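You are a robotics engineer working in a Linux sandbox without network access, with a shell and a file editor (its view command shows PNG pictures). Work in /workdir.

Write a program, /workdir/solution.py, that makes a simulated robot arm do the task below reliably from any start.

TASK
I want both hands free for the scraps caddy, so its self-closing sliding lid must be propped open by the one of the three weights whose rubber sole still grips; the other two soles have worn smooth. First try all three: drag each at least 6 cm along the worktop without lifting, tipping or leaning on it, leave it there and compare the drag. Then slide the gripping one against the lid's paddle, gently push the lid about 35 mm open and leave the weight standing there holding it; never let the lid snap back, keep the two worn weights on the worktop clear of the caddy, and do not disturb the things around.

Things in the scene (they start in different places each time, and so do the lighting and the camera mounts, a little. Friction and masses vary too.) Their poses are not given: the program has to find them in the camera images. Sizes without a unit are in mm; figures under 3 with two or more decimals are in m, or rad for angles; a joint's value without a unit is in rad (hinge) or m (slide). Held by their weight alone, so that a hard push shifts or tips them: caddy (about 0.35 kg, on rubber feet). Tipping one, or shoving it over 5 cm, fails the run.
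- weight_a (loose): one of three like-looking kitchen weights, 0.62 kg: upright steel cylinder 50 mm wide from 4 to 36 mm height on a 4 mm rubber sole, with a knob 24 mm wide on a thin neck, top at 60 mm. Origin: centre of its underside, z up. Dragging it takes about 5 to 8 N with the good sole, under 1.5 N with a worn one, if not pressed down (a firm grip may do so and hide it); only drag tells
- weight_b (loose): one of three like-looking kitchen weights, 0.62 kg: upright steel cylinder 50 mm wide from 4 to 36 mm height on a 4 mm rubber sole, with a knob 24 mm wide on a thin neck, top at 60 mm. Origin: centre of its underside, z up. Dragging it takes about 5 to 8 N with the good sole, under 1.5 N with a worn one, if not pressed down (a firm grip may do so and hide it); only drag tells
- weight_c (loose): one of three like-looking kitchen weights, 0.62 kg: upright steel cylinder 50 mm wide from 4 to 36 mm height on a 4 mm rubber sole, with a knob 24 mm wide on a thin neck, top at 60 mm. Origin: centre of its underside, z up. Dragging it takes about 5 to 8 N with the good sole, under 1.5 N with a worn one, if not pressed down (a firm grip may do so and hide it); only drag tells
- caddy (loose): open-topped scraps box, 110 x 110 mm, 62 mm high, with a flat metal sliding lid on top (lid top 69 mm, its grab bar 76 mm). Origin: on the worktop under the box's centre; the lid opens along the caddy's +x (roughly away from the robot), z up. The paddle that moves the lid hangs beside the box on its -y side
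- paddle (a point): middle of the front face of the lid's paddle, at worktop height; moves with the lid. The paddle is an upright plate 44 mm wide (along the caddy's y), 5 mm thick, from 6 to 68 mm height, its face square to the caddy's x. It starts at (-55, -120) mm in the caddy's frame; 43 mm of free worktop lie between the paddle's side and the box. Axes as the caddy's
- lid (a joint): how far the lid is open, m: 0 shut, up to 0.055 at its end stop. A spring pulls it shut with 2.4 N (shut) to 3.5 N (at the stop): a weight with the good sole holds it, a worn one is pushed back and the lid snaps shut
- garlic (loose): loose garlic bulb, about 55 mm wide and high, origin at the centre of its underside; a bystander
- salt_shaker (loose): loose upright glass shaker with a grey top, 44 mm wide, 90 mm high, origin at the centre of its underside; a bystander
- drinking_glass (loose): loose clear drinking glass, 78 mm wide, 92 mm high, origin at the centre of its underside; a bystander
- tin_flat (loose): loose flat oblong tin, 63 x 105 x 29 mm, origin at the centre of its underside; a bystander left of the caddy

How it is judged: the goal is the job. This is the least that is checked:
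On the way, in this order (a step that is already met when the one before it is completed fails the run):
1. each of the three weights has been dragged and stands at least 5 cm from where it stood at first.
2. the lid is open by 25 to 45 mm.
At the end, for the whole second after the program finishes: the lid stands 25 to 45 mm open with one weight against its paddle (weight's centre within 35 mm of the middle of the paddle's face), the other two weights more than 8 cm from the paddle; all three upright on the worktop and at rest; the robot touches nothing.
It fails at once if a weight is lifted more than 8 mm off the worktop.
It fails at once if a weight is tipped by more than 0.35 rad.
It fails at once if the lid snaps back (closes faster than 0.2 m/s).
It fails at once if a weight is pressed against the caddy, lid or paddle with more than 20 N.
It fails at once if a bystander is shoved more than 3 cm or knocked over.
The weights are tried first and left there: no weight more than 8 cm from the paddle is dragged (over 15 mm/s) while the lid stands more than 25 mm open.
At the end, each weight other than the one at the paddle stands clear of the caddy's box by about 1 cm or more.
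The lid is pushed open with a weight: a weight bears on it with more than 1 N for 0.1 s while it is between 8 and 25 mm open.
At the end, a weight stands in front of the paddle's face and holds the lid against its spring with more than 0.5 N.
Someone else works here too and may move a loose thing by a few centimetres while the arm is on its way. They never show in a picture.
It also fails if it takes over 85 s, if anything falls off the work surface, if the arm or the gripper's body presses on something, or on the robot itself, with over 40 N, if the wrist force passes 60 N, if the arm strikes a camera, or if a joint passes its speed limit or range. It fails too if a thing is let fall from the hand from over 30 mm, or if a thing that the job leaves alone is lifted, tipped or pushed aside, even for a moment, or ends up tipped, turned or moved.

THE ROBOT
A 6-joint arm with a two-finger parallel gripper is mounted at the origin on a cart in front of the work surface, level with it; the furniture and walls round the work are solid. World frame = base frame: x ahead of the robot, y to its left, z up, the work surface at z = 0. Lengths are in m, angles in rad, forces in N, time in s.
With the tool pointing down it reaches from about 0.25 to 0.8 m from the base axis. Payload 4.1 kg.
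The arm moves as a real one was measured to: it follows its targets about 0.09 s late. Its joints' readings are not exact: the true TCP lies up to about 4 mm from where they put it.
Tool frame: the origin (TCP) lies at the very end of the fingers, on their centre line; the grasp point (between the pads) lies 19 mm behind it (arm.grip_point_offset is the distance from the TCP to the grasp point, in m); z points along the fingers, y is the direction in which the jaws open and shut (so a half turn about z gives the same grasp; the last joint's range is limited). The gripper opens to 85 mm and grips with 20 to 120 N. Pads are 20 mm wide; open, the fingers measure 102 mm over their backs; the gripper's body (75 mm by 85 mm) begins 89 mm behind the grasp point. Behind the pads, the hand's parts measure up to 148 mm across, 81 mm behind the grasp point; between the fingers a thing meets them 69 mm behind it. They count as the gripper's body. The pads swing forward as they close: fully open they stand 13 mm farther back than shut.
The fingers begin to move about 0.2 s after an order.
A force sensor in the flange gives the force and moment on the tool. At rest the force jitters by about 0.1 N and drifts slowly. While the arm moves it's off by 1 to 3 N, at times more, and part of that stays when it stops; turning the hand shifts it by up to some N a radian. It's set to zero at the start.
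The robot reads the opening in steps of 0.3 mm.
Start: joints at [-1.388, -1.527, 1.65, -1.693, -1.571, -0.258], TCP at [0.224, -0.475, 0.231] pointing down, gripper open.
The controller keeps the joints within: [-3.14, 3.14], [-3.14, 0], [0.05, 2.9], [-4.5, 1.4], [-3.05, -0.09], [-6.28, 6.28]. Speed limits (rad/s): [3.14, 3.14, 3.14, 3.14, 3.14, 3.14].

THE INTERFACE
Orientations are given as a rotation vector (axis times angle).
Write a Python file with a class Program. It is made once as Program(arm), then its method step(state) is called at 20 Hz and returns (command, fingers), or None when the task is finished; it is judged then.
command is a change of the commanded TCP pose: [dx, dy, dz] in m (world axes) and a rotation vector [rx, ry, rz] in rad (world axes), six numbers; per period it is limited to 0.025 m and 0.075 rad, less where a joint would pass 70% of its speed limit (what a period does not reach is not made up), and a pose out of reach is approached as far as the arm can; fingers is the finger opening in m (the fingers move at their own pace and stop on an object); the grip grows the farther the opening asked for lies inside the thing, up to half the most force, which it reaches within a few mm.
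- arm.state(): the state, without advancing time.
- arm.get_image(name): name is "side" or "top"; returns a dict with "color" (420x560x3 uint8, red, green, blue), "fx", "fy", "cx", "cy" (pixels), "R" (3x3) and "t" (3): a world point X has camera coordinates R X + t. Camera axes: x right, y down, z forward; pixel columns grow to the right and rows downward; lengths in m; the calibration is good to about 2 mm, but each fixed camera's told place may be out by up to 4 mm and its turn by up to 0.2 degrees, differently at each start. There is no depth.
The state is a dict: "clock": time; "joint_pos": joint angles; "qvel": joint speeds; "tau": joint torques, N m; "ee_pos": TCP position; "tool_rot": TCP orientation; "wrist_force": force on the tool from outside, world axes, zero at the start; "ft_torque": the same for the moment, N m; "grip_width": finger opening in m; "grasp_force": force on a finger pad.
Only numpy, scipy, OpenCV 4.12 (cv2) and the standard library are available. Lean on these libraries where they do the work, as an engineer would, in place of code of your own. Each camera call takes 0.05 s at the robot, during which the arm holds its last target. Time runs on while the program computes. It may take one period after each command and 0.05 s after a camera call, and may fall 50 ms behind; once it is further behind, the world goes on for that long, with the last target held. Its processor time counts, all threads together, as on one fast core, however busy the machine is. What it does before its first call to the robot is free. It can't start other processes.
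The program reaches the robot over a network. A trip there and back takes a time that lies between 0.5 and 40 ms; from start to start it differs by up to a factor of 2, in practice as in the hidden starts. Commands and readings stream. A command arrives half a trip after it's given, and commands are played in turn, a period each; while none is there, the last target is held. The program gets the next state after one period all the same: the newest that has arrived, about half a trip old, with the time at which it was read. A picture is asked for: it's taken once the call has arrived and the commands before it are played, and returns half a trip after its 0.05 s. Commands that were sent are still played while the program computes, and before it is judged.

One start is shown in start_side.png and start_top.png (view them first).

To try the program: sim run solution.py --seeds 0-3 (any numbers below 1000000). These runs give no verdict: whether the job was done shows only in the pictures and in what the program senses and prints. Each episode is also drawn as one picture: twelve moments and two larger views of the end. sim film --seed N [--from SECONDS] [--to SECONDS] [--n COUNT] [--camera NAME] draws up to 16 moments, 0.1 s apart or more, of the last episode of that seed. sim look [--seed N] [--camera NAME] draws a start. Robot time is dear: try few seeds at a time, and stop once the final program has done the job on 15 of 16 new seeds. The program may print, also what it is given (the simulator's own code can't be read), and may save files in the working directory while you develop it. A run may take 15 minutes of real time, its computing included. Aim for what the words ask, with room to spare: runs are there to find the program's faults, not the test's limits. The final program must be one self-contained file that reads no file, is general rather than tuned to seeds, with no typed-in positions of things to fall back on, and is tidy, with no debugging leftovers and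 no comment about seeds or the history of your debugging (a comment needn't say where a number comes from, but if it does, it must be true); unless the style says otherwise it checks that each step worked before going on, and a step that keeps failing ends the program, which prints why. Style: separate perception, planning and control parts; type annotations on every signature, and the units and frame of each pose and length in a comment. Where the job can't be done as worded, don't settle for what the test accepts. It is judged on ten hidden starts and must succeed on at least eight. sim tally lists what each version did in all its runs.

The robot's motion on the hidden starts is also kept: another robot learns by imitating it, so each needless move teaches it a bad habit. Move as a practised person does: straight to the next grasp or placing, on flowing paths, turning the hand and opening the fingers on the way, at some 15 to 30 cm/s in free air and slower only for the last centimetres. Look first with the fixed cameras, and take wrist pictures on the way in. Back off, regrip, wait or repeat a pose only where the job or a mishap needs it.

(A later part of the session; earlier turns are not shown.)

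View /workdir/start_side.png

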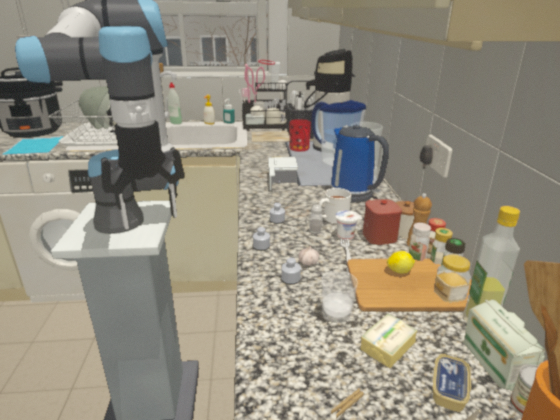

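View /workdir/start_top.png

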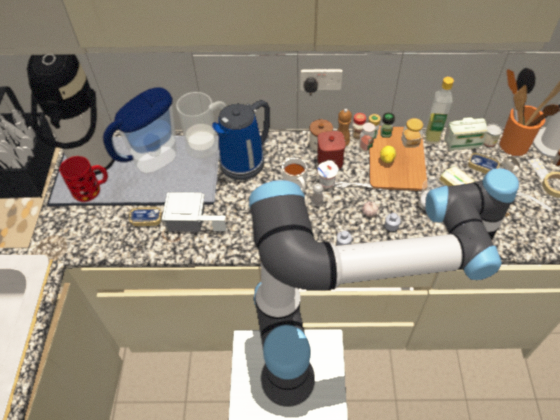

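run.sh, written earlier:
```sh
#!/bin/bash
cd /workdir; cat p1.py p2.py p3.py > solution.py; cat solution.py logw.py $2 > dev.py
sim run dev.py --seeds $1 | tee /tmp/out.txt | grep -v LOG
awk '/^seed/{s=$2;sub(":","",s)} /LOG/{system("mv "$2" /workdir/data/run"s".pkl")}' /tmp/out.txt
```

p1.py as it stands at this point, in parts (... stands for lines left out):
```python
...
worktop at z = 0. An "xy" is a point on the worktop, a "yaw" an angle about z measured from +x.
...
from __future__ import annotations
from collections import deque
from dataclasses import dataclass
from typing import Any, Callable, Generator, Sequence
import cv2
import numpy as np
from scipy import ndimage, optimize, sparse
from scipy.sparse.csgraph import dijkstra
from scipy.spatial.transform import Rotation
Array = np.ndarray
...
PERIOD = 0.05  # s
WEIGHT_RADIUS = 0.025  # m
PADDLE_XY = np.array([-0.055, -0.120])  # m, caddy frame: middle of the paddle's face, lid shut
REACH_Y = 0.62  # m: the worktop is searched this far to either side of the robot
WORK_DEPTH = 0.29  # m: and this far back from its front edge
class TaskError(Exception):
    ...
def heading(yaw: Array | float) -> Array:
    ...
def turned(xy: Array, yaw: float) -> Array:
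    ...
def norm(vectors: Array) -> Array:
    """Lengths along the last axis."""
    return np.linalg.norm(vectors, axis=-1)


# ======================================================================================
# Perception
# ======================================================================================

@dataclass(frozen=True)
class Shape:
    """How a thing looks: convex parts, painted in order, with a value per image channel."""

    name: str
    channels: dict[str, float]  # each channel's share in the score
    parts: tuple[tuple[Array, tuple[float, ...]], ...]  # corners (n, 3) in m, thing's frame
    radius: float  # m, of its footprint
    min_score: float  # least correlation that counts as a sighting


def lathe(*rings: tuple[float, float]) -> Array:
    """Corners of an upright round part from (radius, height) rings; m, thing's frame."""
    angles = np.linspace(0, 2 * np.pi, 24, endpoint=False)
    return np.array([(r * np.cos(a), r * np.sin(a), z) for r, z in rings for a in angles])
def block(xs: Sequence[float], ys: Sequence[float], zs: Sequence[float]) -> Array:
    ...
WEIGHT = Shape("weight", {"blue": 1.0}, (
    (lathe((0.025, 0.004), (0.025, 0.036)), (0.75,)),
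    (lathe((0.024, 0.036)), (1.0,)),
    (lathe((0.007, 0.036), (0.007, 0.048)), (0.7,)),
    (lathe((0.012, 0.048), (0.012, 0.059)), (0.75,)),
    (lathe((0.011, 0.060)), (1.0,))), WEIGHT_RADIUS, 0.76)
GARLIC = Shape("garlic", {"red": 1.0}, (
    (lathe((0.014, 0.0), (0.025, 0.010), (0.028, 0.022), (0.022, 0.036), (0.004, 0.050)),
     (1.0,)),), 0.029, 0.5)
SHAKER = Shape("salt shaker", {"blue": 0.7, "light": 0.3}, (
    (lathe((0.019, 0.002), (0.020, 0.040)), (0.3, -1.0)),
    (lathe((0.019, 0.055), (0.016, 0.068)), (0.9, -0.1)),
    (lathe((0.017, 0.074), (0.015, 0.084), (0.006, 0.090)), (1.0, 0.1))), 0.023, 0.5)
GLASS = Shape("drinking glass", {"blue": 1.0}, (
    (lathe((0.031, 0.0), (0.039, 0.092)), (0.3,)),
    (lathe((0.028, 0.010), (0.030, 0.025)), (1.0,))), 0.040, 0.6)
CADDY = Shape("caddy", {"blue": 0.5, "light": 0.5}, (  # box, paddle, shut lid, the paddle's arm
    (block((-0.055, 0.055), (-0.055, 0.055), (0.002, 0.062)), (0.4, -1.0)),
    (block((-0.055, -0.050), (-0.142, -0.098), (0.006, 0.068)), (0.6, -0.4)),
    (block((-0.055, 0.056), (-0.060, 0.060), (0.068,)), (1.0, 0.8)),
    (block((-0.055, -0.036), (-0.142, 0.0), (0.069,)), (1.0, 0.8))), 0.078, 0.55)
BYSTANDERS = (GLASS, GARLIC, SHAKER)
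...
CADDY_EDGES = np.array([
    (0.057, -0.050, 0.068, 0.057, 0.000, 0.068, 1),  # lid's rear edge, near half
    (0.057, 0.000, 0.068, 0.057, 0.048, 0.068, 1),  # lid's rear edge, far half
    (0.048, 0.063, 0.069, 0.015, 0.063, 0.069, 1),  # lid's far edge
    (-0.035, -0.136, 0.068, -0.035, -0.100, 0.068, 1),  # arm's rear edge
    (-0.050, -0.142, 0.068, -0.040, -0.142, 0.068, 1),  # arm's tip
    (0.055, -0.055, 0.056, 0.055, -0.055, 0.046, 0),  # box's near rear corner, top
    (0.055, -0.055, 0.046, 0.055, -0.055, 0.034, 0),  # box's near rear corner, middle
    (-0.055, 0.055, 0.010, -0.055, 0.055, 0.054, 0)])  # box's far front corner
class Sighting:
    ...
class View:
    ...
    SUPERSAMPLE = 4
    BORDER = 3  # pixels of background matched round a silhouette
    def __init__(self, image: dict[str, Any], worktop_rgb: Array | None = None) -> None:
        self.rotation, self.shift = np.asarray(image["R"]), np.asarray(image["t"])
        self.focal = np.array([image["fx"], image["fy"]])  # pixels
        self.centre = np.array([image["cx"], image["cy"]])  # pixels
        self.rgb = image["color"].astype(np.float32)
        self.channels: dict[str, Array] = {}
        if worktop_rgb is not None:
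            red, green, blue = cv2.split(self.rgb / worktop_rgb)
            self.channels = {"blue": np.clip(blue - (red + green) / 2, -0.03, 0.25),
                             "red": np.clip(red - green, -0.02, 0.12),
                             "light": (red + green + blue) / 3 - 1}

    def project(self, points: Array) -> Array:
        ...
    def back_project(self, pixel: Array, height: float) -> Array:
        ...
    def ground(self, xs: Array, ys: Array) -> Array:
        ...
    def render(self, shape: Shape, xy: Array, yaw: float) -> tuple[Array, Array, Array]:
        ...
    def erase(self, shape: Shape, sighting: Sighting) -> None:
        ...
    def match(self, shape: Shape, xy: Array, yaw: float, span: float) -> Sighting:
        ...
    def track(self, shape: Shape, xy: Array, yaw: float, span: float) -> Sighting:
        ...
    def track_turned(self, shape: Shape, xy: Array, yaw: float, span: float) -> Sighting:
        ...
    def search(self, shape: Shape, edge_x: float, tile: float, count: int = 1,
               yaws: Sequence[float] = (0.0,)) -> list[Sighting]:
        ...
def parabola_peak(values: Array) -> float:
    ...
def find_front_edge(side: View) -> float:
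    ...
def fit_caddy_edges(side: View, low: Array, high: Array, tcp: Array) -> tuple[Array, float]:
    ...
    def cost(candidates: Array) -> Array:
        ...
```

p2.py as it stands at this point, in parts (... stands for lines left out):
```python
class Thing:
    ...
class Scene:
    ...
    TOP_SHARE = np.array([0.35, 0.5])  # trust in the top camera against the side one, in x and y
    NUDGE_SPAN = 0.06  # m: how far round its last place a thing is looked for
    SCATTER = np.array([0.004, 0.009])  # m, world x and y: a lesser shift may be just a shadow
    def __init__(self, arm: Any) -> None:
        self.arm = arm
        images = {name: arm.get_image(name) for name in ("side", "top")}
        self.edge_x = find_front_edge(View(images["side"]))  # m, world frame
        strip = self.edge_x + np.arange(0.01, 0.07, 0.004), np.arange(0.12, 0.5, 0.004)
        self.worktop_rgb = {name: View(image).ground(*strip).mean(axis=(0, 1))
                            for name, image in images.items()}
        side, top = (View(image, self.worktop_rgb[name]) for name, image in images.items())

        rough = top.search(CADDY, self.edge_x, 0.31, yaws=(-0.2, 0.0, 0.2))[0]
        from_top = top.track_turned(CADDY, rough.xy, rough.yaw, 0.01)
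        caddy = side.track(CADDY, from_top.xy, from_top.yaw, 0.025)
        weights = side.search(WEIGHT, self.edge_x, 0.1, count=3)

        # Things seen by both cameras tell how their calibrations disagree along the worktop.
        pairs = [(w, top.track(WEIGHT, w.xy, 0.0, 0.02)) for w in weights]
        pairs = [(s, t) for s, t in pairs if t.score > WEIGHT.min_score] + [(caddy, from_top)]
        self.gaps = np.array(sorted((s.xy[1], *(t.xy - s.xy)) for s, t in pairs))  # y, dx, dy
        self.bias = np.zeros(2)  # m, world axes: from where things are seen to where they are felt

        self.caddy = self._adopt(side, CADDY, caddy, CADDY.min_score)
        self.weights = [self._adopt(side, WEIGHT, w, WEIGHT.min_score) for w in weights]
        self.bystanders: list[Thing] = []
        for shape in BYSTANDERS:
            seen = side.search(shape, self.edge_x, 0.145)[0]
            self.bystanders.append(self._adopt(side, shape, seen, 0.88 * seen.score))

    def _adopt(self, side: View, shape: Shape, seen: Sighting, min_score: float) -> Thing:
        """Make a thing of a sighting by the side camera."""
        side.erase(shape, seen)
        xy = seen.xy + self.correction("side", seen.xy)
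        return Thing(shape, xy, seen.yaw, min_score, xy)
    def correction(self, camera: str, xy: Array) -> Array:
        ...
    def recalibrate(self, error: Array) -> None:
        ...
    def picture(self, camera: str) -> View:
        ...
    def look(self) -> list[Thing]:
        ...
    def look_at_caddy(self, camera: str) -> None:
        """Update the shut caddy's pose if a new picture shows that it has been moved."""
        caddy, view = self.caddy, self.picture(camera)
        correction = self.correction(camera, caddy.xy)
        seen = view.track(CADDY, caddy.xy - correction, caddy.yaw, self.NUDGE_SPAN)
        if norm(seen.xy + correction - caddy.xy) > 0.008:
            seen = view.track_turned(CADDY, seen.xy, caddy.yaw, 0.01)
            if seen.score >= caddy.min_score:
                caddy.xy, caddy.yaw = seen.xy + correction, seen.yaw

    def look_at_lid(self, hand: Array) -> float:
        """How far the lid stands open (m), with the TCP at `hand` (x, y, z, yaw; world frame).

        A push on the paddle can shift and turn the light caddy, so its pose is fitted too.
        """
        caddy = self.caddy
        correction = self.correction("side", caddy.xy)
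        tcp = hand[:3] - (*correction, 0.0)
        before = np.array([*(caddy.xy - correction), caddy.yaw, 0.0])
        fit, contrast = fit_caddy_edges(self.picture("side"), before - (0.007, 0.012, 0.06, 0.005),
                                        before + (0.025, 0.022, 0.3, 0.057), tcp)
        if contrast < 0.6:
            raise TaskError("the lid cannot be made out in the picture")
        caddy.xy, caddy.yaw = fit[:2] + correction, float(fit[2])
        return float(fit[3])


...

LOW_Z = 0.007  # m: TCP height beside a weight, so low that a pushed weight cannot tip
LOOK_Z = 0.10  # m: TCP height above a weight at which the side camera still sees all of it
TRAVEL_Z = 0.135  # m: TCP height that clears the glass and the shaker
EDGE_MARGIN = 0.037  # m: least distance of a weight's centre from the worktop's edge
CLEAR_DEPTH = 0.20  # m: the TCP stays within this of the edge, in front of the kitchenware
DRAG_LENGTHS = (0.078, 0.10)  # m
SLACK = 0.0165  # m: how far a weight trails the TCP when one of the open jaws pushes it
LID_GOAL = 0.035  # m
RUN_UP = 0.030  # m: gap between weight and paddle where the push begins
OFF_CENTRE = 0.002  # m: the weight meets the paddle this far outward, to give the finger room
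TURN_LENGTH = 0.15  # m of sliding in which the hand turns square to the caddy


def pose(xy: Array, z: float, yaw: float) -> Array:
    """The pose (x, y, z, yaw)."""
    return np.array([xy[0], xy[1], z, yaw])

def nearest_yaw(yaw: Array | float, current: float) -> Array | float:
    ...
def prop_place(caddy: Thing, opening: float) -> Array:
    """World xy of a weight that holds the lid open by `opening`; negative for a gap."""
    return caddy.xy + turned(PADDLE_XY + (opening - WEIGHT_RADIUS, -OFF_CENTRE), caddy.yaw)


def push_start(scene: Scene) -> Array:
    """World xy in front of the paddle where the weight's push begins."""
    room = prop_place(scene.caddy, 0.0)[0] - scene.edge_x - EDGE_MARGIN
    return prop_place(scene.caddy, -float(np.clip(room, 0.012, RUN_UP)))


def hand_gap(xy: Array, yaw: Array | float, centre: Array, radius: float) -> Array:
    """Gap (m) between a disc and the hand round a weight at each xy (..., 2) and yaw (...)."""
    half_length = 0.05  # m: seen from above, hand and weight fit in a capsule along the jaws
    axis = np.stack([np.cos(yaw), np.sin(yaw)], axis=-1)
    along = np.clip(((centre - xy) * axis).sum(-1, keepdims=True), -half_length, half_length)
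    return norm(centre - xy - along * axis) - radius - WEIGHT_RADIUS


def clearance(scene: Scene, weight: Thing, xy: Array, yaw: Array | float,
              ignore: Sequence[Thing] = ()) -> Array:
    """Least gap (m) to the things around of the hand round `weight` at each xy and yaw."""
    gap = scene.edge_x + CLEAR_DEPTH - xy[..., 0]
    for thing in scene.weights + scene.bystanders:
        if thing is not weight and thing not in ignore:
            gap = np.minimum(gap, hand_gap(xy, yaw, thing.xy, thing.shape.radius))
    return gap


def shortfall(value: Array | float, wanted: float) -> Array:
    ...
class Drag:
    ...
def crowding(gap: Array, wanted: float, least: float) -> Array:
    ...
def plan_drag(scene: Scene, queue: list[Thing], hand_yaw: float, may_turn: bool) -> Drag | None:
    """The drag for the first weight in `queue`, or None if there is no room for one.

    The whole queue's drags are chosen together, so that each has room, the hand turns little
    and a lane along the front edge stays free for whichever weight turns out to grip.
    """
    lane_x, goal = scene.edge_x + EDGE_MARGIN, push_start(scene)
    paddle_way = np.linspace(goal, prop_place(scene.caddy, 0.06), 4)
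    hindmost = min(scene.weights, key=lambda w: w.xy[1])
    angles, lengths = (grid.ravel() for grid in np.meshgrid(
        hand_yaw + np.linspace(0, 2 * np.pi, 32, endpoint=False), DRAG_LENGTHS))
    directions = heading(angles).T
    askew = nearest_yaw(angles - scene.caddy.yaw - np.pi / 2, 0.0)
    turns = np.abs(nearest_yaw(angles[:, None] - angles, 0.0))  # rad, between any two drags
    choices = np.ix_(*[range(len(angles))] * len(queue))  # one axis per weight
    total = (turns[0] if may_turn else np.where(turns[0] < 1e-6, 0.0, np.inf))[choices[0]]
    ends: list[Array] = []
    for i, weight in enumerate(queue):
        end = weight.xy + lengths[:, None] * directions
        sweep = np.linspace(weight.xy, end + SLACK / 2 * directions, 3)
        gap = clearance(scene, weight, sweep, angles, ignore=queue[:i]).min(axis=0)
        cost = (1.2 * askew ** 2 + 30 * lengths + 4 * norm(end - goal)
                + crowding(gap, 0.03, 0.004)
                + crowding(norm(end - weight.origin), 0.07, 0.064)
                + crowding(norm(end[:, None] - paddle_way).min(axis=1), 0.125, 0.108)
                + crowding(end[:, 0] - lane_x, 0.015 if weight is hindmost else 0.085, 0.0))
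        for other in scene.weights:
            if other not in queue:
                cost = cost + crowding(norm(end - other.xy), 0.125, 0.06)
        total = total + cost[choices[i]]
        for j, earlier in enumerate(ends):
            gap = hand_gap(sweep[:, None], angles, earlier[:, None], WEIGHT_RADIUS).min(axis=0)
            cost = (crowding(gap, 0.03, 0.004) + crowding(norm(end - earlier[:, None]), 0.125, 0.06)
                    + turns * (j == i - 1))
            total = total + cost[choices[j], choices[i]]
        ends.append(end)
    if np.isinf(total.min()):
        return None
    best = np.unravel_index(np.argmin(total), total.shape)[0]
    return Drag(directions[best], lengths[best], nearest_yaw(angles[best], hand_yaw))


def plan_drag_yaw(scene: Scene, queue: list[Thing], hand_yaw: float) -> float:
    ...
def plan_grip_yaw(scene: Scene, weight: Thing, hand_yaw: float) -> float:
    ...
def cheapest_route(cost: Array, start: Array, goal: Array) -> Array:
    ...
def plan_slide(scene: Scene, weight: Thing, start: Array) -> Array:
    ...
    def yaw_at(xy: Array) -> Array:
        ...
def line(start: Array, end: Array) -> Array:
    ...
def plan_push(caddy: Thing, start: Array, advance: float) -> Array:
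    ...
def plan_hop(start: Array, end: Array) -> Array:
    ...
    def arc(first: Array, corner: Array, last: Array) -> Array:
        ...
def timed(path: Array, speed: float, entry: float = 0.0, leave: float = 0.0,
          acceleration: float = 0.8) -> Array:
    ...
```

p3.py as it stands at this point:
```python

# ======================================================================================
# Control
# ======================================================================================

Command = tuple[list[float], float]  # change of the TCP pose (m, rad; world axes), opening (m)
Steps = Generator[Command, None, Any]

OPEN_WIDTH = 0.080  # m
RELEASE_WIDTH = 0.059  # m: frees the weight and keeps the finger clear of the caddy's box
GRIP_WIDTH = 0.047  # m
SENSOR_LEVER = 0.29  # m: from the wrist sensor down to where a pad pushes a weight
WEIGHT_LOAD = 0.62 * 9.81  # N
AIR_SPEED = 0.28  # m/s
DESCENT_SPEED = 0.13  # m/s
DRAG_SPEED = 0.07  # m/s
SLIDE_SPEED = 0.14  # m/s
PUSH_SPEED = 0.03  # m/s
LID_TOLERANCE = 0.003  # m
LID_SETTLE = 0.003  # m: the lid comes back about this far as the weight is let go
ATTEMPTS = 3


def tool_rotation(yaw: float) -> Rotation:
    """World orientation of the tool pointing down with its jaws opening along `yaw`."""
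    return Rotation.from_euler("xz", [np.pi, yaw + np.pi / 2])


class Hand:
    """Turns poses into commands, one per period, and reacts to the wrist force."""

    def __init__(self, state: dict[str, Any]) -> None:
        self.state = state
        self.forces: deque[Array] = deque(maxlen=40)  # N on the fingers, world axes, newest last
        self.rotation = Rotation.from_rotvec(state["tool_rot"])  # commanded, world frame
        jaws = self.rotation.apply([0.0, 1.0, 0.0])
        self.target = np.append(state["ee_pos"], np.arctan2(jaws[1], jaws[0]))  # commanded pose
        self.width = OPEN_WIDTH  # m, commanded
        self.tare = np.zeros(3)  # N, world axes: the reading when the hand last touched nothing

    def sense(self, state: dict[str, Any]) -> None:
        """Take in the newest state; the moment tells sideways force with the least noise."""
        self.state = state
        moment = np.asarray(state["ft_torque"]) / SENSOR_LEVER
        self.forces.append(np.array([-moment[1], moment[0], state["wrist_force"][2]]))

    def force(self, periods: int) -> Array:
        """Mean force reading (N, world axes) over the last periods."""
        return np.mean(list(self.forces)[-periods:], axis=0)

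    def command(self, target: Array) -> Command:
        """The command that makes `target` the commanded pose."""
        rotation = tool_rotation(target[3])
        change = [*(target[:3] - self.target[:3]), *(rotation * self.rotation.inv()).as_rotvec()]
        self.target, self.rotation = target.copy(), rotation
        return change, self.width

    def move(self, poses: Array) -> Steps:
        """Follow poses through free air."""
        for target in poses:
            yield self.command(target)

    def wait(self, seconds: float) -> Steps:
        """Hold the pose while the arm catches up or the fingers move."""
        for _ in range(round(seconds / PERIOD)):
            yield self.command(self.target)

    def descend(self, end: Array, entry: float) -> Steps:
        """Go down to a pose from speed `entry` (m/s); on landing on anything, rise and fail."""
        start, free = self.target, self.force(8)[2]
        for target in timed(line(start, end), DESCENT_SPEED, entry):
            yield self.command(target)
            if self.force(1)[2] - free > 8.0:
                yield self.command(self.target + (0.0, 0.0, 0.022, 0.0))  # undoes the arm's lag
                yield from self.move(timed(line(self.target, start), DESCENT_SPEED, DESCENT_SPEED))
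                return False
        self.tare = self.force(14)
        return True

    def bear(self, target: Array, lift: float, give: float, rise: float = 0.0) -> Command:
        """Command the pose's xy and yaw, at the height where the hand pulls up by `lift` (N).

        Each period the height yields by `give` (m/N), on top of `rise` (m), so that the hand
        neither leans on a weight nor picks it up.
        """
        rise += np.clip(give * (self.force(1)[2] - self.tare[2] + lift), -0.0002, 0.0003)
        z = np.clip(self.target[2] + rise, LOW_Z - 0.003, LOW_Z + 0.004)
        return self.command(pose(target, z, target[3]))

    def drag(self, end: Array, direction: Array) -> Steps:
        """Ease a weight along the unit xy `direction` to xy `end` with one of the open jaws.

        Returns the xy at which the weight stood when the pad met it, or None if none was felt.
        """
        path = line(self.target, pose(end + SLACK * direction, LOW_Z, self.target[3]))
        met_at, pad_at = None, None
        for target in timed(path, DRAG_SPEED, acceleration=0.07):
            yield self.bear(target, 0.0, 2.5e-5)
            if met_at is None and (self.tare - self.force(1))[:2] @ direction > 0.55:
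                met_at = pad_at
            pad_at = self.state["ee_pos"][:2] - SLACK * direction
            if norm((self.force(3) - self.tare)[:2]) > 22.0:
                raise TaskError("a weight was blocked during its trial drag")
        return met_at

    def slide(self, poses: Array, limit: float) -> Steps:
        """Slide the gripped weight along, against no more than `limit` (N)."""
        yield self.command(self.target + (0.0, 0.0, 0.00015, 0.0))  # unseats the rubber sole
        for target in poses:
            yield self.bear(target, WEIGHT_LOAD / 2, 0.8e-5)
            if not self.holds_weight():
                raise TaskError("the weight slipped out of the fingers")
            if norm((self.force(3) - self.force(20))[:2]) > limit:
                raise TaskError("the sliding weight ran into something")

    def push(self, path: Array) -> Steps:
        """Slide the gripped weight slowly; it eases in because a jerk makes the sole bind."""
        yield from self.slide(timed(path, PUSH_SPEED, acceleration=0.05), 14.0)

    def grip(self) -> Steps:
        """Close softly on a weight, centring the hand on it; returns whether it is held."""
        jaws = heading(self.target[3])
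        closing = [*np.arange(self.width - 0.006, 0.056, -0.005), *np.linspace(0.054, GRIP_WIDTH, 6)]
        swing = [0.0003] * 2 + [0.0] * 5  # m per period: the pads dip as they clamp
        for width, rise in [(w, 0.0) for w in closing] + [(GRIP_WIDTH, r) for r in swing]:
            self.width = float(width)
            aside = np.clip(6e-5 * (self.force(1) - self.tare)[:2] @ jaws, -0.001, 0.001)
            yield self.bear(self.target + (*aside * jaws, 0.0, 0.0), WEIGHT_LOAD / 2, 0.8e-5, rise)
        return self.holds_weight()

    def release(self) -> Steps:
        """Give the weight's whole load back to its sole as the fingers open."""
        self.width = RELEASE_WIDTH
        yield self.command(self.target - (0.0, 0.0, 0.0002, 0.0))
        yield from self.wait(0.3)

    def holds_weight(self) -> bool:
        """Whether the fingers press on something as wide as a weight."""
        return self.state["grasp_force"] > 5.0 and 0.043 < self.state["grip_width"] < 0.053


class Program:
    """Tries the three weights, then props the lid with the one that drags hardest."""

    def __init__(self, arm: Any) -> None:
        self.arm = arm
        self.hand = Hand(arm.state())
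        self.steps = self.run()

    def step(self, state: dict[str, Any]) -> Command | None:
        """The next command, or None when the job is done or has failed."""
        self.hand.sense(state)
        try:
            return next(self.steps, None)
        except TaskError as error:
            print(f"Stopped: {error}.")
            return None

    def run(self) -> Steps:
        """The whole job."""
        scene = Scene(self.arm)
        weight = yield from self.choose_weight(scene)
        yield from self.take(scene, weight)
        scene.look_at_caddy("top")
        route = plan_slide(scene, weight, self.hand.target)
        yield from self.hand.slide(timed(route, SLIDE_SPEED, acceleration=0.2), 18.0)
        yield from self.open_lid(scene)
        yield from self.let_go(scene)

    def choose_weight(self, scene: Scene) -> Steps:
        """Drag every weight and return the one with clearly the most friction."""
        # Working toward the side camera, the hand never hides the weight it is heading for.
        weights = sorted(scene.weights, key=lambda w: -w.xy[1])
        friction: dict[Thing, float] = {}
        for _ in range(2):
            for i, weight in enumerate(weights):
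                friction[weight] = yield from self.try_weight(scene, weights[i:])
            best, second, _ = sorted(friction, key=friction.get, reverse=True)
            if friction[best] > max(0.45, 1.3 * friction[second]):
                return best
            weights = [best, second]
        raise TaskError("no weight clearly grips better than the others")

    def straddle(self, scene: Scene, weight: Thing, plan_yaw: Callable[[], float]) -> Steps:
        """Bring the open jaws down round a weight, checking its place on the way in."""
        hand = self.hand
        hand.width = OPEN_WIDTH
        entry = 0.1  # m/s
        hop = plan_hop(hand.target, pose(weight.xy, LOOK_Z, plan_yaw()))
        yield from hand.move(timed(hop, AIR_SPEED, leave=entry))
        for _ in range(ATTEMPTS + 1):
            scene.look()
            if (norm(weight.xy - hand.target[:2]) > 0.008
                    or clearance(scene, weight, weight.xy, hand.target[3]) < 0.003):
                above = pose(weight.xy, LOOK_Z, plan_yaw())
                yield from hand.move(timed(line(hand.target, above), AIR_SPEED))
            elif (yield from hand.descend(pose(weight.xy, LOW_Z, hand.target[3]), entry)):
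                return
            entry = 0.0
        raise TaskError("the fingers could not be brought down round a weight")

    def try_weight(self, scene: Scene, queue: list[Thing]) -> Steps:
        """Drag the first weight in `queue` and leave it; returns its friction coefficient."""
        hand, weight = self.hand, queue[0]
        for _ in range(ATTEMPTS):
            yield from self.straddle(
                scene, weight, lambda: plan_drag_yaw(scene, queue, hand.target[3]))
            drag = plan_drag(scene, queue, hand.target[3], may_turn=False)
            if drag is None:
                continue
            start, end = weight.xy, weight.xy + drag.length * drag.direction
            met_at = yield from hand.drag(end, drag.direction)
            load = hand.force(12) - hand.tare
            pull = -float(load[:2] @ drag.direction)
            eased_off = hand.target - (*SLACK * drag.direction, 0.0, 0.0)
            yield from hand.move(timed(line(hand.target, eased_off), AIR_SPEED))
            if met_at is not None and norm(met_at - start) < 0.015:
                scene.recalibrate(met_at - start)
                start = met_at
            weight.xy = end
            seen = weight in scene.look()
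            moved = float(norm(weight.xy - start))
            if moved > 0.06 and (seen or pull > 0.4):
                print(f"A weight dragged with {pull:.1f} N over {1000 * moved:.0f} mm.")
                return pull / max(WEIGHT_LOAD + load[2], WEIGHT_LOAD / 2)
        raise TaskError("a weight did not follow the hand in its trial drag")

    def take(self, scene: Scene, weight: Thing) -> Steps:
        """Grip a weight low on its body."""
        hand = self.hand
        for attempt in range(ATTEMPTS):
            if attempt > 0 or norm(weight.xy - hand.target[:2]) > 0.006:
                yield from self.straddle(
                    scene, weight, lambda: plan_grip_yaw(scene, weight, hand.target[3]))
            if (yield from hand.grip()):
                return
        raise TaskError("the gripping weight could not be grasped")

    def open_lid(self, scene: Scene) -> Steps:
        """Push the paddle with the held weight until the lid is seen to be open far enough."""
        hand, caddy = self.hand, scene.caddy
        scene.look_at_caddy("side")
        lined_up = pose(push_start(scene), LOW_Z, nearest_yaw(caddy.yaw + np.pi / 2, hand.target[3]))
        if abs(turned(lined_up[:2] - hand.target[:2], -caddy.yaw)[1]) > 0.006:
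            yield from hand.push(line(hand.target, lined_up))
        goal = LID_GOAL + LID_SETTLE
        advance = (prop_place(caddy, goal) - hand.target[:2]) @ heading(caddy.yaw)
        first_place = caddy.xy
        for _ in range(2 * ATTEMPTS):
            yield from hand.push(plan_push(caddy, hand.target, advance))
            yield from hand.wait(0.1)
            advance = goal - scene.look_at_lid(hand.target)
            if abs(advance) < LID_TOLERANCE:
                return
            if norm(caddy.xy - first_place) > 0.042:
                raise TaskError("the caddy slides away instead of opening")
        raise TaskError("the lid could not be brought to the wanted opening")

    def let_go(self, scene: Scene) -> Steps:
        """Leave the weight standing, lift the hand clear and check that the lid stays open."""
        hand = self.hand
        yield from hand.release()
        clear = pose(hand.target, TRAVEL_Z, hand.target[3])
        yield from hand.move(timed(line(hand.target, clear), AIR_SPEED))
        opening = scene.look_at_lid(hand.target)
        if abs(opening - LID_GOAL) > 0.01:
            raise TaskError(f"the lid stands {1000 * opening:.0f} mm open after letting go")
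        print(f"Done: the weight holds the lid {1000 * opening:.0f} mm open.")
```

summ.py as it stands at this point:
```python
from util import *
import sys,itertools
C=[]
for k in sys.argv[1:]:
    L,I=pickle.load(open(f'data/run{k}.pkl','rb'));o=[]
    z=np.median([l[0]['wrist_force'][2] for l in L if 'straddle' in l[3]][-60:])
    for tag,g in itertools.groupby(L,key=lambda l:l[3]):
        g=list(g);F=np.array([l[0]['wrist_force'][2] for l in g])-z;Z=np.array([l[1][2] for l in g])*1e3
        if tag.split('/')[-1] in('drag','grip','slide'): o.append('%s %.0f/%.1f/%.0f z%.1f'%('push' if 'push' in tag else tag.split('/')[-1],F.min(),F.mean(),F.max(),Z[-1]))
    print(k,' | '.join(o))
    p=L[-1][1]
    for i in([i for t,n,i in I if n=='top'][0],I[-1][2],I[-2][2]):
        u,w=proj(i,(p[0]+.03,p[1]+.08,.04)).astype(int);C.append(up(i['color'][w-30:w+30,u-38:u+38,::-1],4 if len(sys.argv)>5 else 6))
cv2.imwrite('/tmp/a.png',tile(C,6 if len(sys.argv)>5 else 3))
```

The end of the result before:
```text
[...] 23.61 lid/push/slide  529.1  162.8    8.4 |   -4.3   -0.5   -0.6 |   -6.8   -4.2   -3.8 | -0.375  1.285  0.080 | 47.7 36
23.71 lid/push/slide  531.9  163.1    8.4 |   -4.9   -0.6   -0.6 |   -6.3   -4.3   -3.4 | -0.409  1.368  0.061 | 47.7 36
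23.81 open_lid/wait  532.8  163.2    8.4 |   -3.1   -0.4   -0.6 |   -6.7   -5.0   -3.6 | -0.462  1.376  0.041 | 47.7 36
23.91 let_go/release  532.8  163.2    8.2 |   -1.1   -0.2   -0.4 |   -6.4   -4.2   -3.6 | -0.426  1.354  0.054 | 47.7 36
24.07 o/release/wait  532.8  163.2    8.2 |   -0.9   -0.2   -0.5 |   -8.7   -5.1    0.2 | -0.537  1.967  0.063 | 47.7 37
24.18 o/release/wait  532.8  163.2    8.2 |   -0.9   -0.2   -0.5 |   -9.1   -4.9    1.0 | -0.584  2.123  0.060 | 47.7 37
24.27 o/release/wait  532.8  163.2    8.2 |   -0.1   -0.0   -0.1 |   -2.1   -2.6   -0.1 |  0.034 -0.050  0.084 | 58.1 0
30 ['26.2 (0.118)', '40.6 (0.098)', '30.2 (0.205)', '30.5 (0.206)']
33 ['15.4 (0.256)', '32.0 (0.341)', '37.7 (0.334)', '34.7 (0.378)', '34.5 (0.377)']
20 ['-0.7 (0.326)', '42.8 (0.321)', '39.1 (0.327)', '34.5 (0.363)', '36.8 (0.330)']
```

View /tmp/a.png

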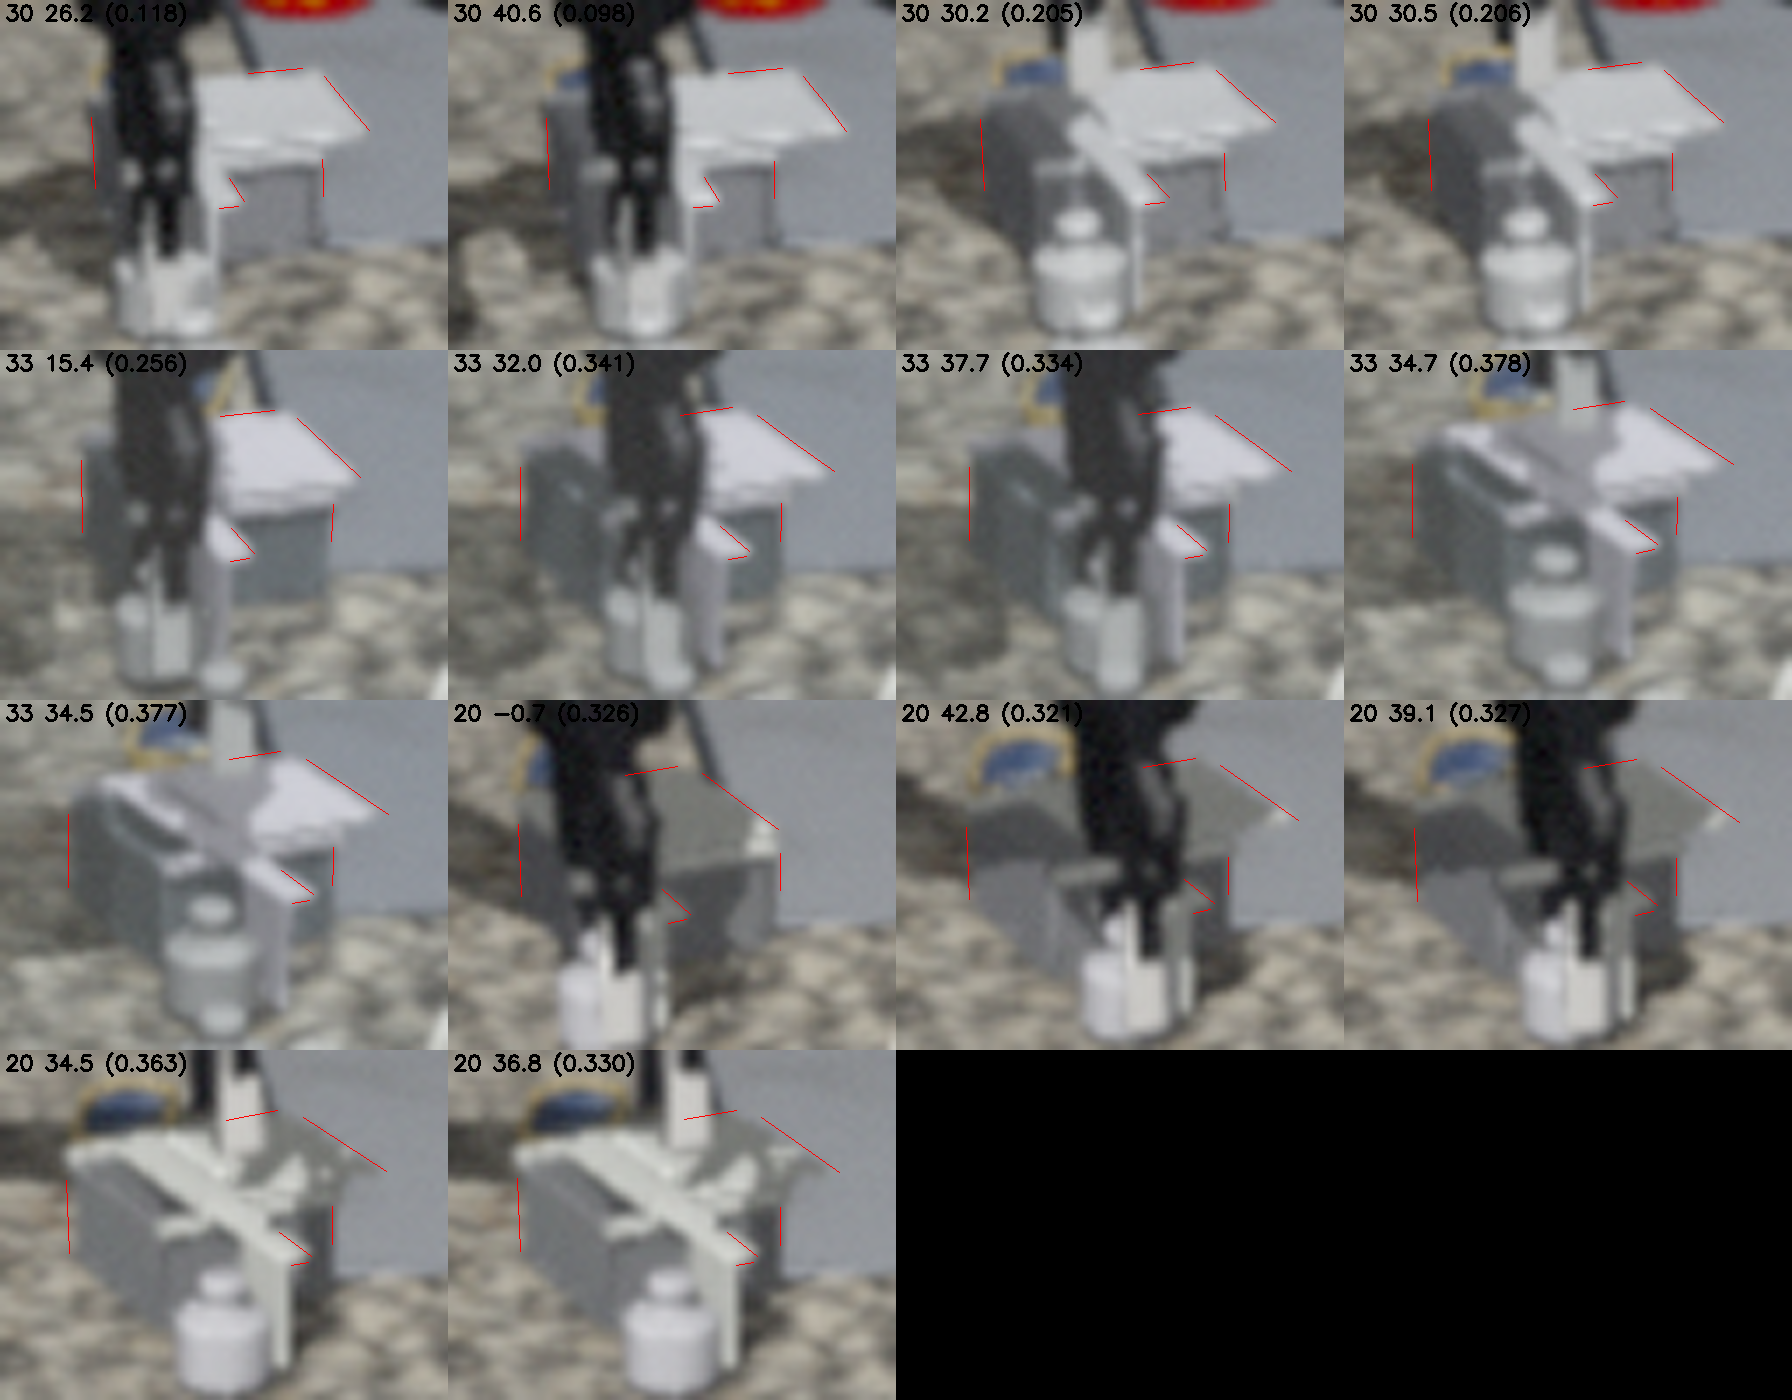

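```bash
cd /workdir; python3 - <<'E'
def rep(s,a,b):
    assert a in s,a
    return s.replace(a,b)
s=open('p1.py').read()
s=rep(s,'image["cy"]])  # pixels','image["cy"]]) - 0.5  # pixels, as array indices')
s=rep(s,'''counts as a sighting
''','''counts as a sighting

    @property
    def height(self) -> float:
        """Height of its top above the worktop, m."""
        return max(corners[:, 2].max() for corners, _ in self.parts)
''')
open('p1.py','w').write(s)
s=open('p2.py').read()
a=s.index("        # Things seen by both");b=s.index("        self.weights = [")
s=s[:a]+'''        # Things seen by both cameras tell how their calibrations disagree along the worktop.
        # The side camera sees the caddy too obliquely to tell its y, so there only x counts.
        pairs = [(w, top.track(WEIGHT, w.xy, 0.0, 0.02)) for w in weights]
        gaps = [(s.xy[1], *(t.xy - s.xy)) for s, t in pairs if t.score > WEIGHT.min_score]
        caddy_gap = from_top.xy - caddy.xy
        gap_y = np.mean([gap[2] for gap in gaps]) if gaps else 0.0
        self.gaps = np.array(sorted([*gaps, (caddy.xy[1], caddy_gap[0], gap_y)]))  # m: y, dx, dy
        self.caddy_skew = {"side": np.array([0.0, caddy_gap[1] - gap_y]), "top": np.zeros(2)}  # m
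        self.bias = np.zeros(2)  # m, world axes: from where things are seen to where they are felt

        self.caddy = self._adopt(side, CADDY, caddy, CADDY.min_score)
        self.caddy.xy = self.caddy.xy + self.caddy_skew["side"]
'''+s[b:]
s=rep(s,"self.correction(camera, caddy.xy)\n","self.correction(camera, caddy.xy) + self.caddy_skew[camera]\n")
s=rep(s,"norm(seen.xy + correction - caddy.xy) > 0.008","np.any(np.abs(seen.xy + correction - caddy.xy) > 1.5 * self.SCATTER)")
s=rep(s,"(0.007, 0.012, 0.06, 0.005)","(0.007, 0.018, 0.06, 0.005)")
s=rep(s,"\nOFF_CENTRE = 0.002  # m: the weight meets the paddle this far outward, to give the finger room","");s=rep(s,"-OFF_CENTRE","0.0")
s=rep(s,"SLACK = 0.0165","SLACK = 0.0185")
s=rep(s,'''centre: Array, radius: float) -> Array:
    """Gap (m) between a disc and the hand round a weight at each xy (..., 2) and yaw (...)."""
    half_length = 0.05  # m: seen from above, hand and weight fit in a capsule along the jaws
''','''centre: Array, shape: Shape) -> Array:
    """Gap (m) between a thing at xy `centre` and the hand round a weight at each xy and yaw."""
    # Seen from above, hand and weight fit in a capsule along the jaws, longer up at the knuckles.
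    half_length = 0.05 if shape.height > WEIGHT.height else 0.038  # m
''')
s=rep(s,"- radius - WEIGHT","- shape.radius - WEIGHT");s=rep(s,"thing.xy, thing.shape.radius)","thing.xy, thing.shape)");s=rep(s,"earlier[:, None], WEIGHT_RADIUS)","earlier[:, None], WEIGHT)")
open('p2.py','w').write(s)
s=open('p3.py').read()
s=rep(s,"OPEN_WIDTH = 0.080","OPEN_WIDTH = 0.084");s=rep(s,"RELEASE_WIDTH = 0.059","RELEASE_WIDTH = 0.057")
s=rep(s,"LID_TOLERANCE = 0.003  # m","LID_TOLERANCE = 0.0035  # m")
s=rep(s,"0.0002, 0.0))\n        yield from self.wait(0.3)","0.0002, 0.0))\n        yield from self.wait(0.45)")
s=rep(s,'''        yield from self.open_lid(scene)
        yield from self.let_go(scene)
''','''        yield from self.prop_lid(scene)
        yield from self.withdraw(scene)
''')
a=s.index("    def open_lid(")
s=s[:a]+'''    def prop_lid(self, scene: Scene) -> Steps:
        """Open the lid with the held weight and let go; push again if the lid then slips back."""
        hand, caddy = self.hand, scene.caddy
        scene.look_at_caddy("side")
        square = pose(push_start(scene), LOW_Z, nearest_yaw(caddy.yaw + np.pi / 2, hand.target[3]))
        if abs(turned(square[:2] - hand.target[:2], -caddy.yaw)[1]) > 0.006:
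            yield from hand.push(line(hand.target, square))
        caddy.origin = caddy.xy
        opening = float((hand.target[:2] - prop_place(caddy, 0.0)) @ heading(caddy.yaw))
        for attempt in range(ATTEMPTS):
            if attempt > 0 and not (yield from hand.grip()):
                raise TaskError("the weight at the paddle could not be grasped again")
            yield from self.open_lid(scene, opening)
            yield from hand.release()
            opening = scene.look_at_lid(hand.target)
            if opening > LID_GOAL - 0.005:
                return

    def open_lid(self, scene: Scene, opening: float) -> Steps:
        """Push on from `opening` (m, negative short of the paddle) until the lid looks right.

        The caddy may give way before its lid does, so the hand's travel alone does not tell.
        """
        hand, caddy = self.hand, scene.caddy
        goal = LID_GOAL + LID_SETTLE
        for _ in range(2 * ATTEMPTS):
            yield from hand.push(plan_push(caddy, hand.target, goal - opening))
            yield from hand.wait(0.1)
            opening = scene.look_at_lid(hand.target)
            if abs(opening - goal) < LID_TOLERANCE:
                return
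            if norm(caddy.xy - caddy.origin) > 0.042:
                raise TaskError("the caddy slides away instead of opening")
        raise TaskError("the lid could not be brought to the wanted opening")

    def withdraw(self, scene: Scene) -> Steps:
        """Lift the hand clear and check that the lid stays open."""
        hand = self.hand
        clear = pose(hand.target, TRAVEL_Z, hand.target[3])
        yield from hand.move(timed(line(hand.target, clear), AIR_SPEED))
        opening = scene.look_at_lid(hand.target)
        if abs(opening - LID_GOAL) > 0.01:
            raise TaskError(f"the lid stands {1000 * opening:.0f} mm open after letting go")
        print(f"Done: the weight holds the lid {1000 * opening:.0f} mm open.")
'''
open('p3.py','w').write(s)
E
python3 mc.py; ./run.sh 30; ./run.sh 40-44;  python3 summ.py 30 {40..44}; python3 truth.py 30 {40..44}
cat > wd.py <<'E'
import pickle,sys,numpy as np
for k in sys.argv[1:]:
    L,I=pickle.load(open(f'data/run{k}.pkl','rb'));T=np.array([l[0]['ft_torque'] for l in L if 'withdraw' in l[3]])
    print(k,'withdraw side force %.1f'%(np.linalg.norm(T-T[-1],axis=1).max()/.29),end='; ')
E
python3 wd.py 30 {40..44}
```

View /tmp/a.png

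```text
[[0.523, -0.037], [0.469, -0.187], [0.481, -0.356]] [[0.469, -0.099], [0.546, -0.198], [0.448, -0.285]] 1 0
[[0.523, -0.037], [0.469, -0.187], [0.481, -0.356]] [[0.469, -0.099], [0.546, -0.198], [0.448, -0.285]] 2 0
[[0.513, -0.015], [0.505, -0.174], [0.47, -0.361]] [[0.473, -0.082], [0.509, -0.252], [0.474, -0.439]] 1 0
[[0.513, -0.015], [0.505, -0.174], [0.47, -0.361]] [[0.473, -0.082], [0.509, -0.252], [0.474, -0.439]] 2 0
Counter({'there is no free way to slide the gripping weight to the paddle': 4, 'nodrag': 1})
slide [0.    0.014 0.019 0.028 0.046 0.067 0.083]
edge [0.04  0.04  0.04  0.048 0.066 0.076 0.091]
drag [0.005 0.015 0.022 0.041 0.064 0.079 0.096]
turn [0.393 0.589 0.785 0.982 1.374 1.963 3.142]
askew [0.049 0.049 0.049 0.337 0.514 0.803 0.989]
seed 30: ran (28.34 s, 0.34 s of it while the program computed)
  peaks (forces smoothed over 0.04 s; joint_speed as a share of its limit): {'wrist_N': 7.48, 'joint_speed': 0.31}
  printed:
      felt [0, 1] A weight dragged with 2.3 N over 74 mm.
      felt [0, -2] A weight dragged with 2.2 N over 80 mm.
      felt [0, -2] A weight dragged with 4.3 N over 80 mm.
      W [[506, 43], [513, -106], [469, -287]] B [[514, -481], [614, -276], [609, -129]] C [554, 296, 87] gap 26 edge 40
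      c=1.52  23.4 lid 30.4 shift [-1, 0] 38 hand in caddy [35, 2]
      c=1.54  24.2 lid 35.6 shift [3, -2] -12 hand in caddy [41, 3]
      c=1.48  24.8 lid 31.4 shift [-2, 0] 47 hand in caddy [37, 5]
      c=1.47  25.7 lid 34.2 shift [-3, 0] 0 hand in caddy [40, 5]
    Done: the weight holds the lid 34 mm open.
      c=1.48  26.9 lid 32.0 shift [2, 0] 0 hand in caddy [38, 5]
seed 30 drawn, picture: /workdir/pics/film_37_30.png
1 run
seed 40: ran (28.72 s, 0.4 s of it while the program computed)
  peaks (forces smoothed over 0.04 s; joint_speed as a share of its limit): {'wrist_N': 7.17, 'joint_speed': 0.31}
  printed:
      felt [-3, -3] A weight dragged with 1.9 N over 82 mm.
      felt [-1, -2] A weight dragged with 1.9 N over 80 mm.
      felt [0, -2] A weight dragged with 4.0 N over 80 mm.
      W [[541, 43], [521, -108], [509, -281]] B [[543, -510], [617, -285], [607, -116]] C [545, 282, 138] gap 29 edge 44
      c=1.90  23.3 lid 16.5 shift [6, 3] 94 hand in caddy [20, 3]
      c=1.90  24.6 lid 35.8 shift [-1, 1] 22 hand in caddy [40, 3]
      c=1.91  25.1 lid 35.6 shift [0, 0] 2 hand in caddy [39, 3]
      c=1.90  26.1 lid 35.8 shift [0, -1] -2 hand in caddy [40, 4]
    Done: the weight holds the lid 36 mm open.
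      c=1.90  27.3 lid 35.8 shift [0, 0] 0 hand in caddy [40, 4]
seed 41: ran (30.17 s, 0.35 s of it while the program computed)
  peaks (forces smoothed over 0.04 s; joint_speed as a share of its limit): {'wrist_N': 7.23, 'joint_speed': 0.23}; upsets: ['weight_a was moved 15 mm at 1.0 s']
  printed:
      2.8 look () MOVED weight [444, -358] [1, -16]
      felt [0, -2] A weight dragged with 4.0 N over 80 mm.
      felt [0, -2] A weight dragged with 2.0 N over 80 mm.
      felt [0, -1] A weight dragged with 2.2 N over 101 mm.
      W [[520, -121], [460, -277], [517, 62]] B [[544, -483], [618, -274], [623, -124]] C [545, 335, 37] gap 67 edge 55
      c=1.59  24.7 lid 14.3 shift [6, -5] 141 hand in caddy [17, 13]
      c=1.83  26.0 lid 37.2 shift [1, 2] -22 hand in caddy [41, 10]
      c=1.84  26.6 lid 36.4 shift [0, 0] 6 hand in caddy [41, 11]
      c=1.83  27.5 lid 36.4 shift [0, 0] -4 hand in caddy [41, 10]
    Done: the weight holds the lid 36 mm open.
      c=1.82  28.7 lid 36.4 shift [0, 0] -2 hand in caddy [41, 10]
seed 42: ran (30.8 s, 0.34 s of it while the program computed)
  peaks (forces smoothed over 0.04 s; joint_speed as a share of its limit): {'wrist_N': 10.1, 'joint_speed': 0.23}
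  printed:
      felt [-4, -7] A weight dragged with 2.1 N over 86 mm.
      felt [-2, -3] A weight dragged with 4.1 N over 104 mm.
      felt [2, 3] A weight dragged with 2.1 N over 82 mm.
      W [[538, 46], [510, -97], [435, -440]] B [[513, -490], [570, -270], [618, -110]] C [547, 313, 21] gap 29 edge 52
      c=1.68  25.5 lid 18.3 shift [10, 8] 56 hand in caddy [21, -5]
      c=1.95  26.7 lid 37.9 shift [0, -2] 4 hand in caddy [41, -3]
      c=1.94  27.3 lid 31.3 shift [-2, -3] 49 hand in caddy [37, 2]
      c=1.95  28.1 lid 30.9 shift [0, 1] 1 hand in caddy [37, 1]
    Done: the weight holds the lid 31 mm open.
      c=1.96  29.4 lid 31.2 shift [0, 0] 0 hand in caddy [37, 1]
seed 43: ran (28.99 s, 0.49 s of it while the program computed)
  peaks (forces smoothed over 0.04 s; joint_speed as a share of its limit): {'wrist_N': 7.92, 'joint_speed': 0.24}
  printed:
      felt [-1, -1] A weight dragged with 2.1 N over 79 mm.
      felt [0, -1] A weight dragged with 2.2 N over 79 mm.
      felt [-1, -3] A weight dragged with 4.2 N over 82 mm.
      W [[516, 39], [516, -130], [521, -303]] B [[506, -511], [627, -274], [626, -116]] C [555, 292, -1] gap 28 edge 44
      c=1.46  23.6 lid 19.2 shift [0, -8] 117 hand in caddy [25, 14]
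      c=1.70  24.8 lid 35.4 shift [4, -1] -16 hand in caddy [41, 15]
      c=1.68  25.4 lid 35.0 shift [0, 0] 6 hand in caddy [41, 15]
      c=1.68  26.3 lid 34.7 shift [0, 0] 2 hand in caddy [41, 15]
    Done: the weight holds the lid 35 mm open.
      c=1.69  27.6 lid 34.8 shift [0, 0] -2 hand in caddy [41, 15]
seed 44: ran (28.54 s, 0.38 s of it while the program computed)
  peaks (forces smoothed over 0.04 s; joint_speed as a share of its limit): {'wrist_N': 7.98, 'joint_speed': 0.33}
  printed:
      felt [-1, -1] A weight dragged with 1.7 N over 80 mm.
      felt [0, 1] A weight dragged with 2.2 N over 77 mm.
      felt [0, -2] A weight dragged with 4.5 N over 80 mm.
      W [[510, 28], [488, -284], [505, -127]] B [[598, -494], [586, -286], [606, -110]] C [547, 318, 202] gap 21 edge 40
      c=1.45  23.3 lid 22.7 shift [3, -10] 74 hand in caddy [29, 14]
      c=1.42  24.4 lid 37.2 shift [-1, -1] 15 hand in caddy [43, 15]
      c=1.40  25.0 lid 37.1 shift [0, -1] 4 hand in caddy [43, 16]
      c=1.43  25.9 lid 37.2 shift [0, 0] -1 hand in caddy [43, 15]
    Done: the weight holds the lid 37 mm open.
      c=1.42  27.1 lid 37.0 shift [0, 1] -2 hand in caddy [43, 15]
seed 40 drawn, picture: /workdir/pics/film_42_40.png
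seed 41 drawn, picture: /workdir/pics/film_42_41.png
seed 42 drawn, picture: /workdir/pics/film_42_42.png
seed 43 drawn, picture: /workdir/pics/film_42_43.png
seed 44 drawn, picture: /workdir/pics/film_42_44.png
5 run
30 drag -1/-0.1/1 z6.6 | drag -1/-0.2/1 z6.9 | drag -1/-0.3/1 z6.8 | grip -1/-0.3/2 z7.7 | slide -5/-2.5/0 z8.2 | push -5/-3.0/1 z8.4 | push -6/-4.4/-3 z8.4
40 drag -2/-0.3/1 z6.6 | drag -1/-0.2/1 z6.9 | drag -1/-0.1/1 z7.1 | grip -1/-0.3/2 z8.1 | slide -5/-2.6/1 z8.7 | push -6/-3.2/1 z8.9 | push -6/-4.3/-2 z8.9
41 drag -1/0.0/1 z7.0 | drag -1/0.0/1 z6.9 | drag -2/0.2/1 z7.2 | grip -1/0.6/4 z8.2 | slide -4/-2.7/-1 z8.5 | push -5/-3.0/1 z8.7 | push -5/-4.0/-3 z8.7
42 drag -1/-0.1/1 z6.6 | drag -1/-0.2/1 z7.0 | drag -1/0.1/1 z7.1 | grip -1/2.1/9 z8.3 | slide -4/-1.4/4 z9.0 | push -4/-2.5/2 z9.3 | push -6/-3.8/-2 z9.3
43 drag -1/-0.1/1 z6.7 | drag -1/0.1/1 z6.8 | drag -1/0.2/1 z7.1 | grip -2/-0.6/1 z8.0 | slide -5/-2.1/1 z8.7 | push -5/-2.7/2 z8.9 | push -7/-4.0/-3 z8.9
44 drag -2/-0.4/1 z6.7 | drag -2/-0.4/1 z6.7 | drag -2/0.0/2 z6.7 | grip -1/0.1/3 z7.7 | slide -6/-2.1/0 z8.1 | push -4/-2.6/1 z8.3 | push -6/-3.9/-2 z8.3
30 top gap 43.5 yaw 0.087->0.108 release move -0.6
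40 top gap 29.0 yaw 0.138->0.280 release move 0.2
41 top gap 29.5 yaw 0.037->0.172 release move 0.4
42 top gap 23.0 yaw 0.021->0.147 release move 0.2
43 top gap 29.0 yaw -0.001->0.122 release move 0.0
44 top gap 27.0 yaw 0.202->0.299 release move 0.6
30 withdraw side force 0.2; 40 withdraw side force 0.2; 41 withdraw side force 0.2; 42 withdraw side force 0.2; 43 withdraw side force 0.2; 44 withdraw side force 0.2;
```

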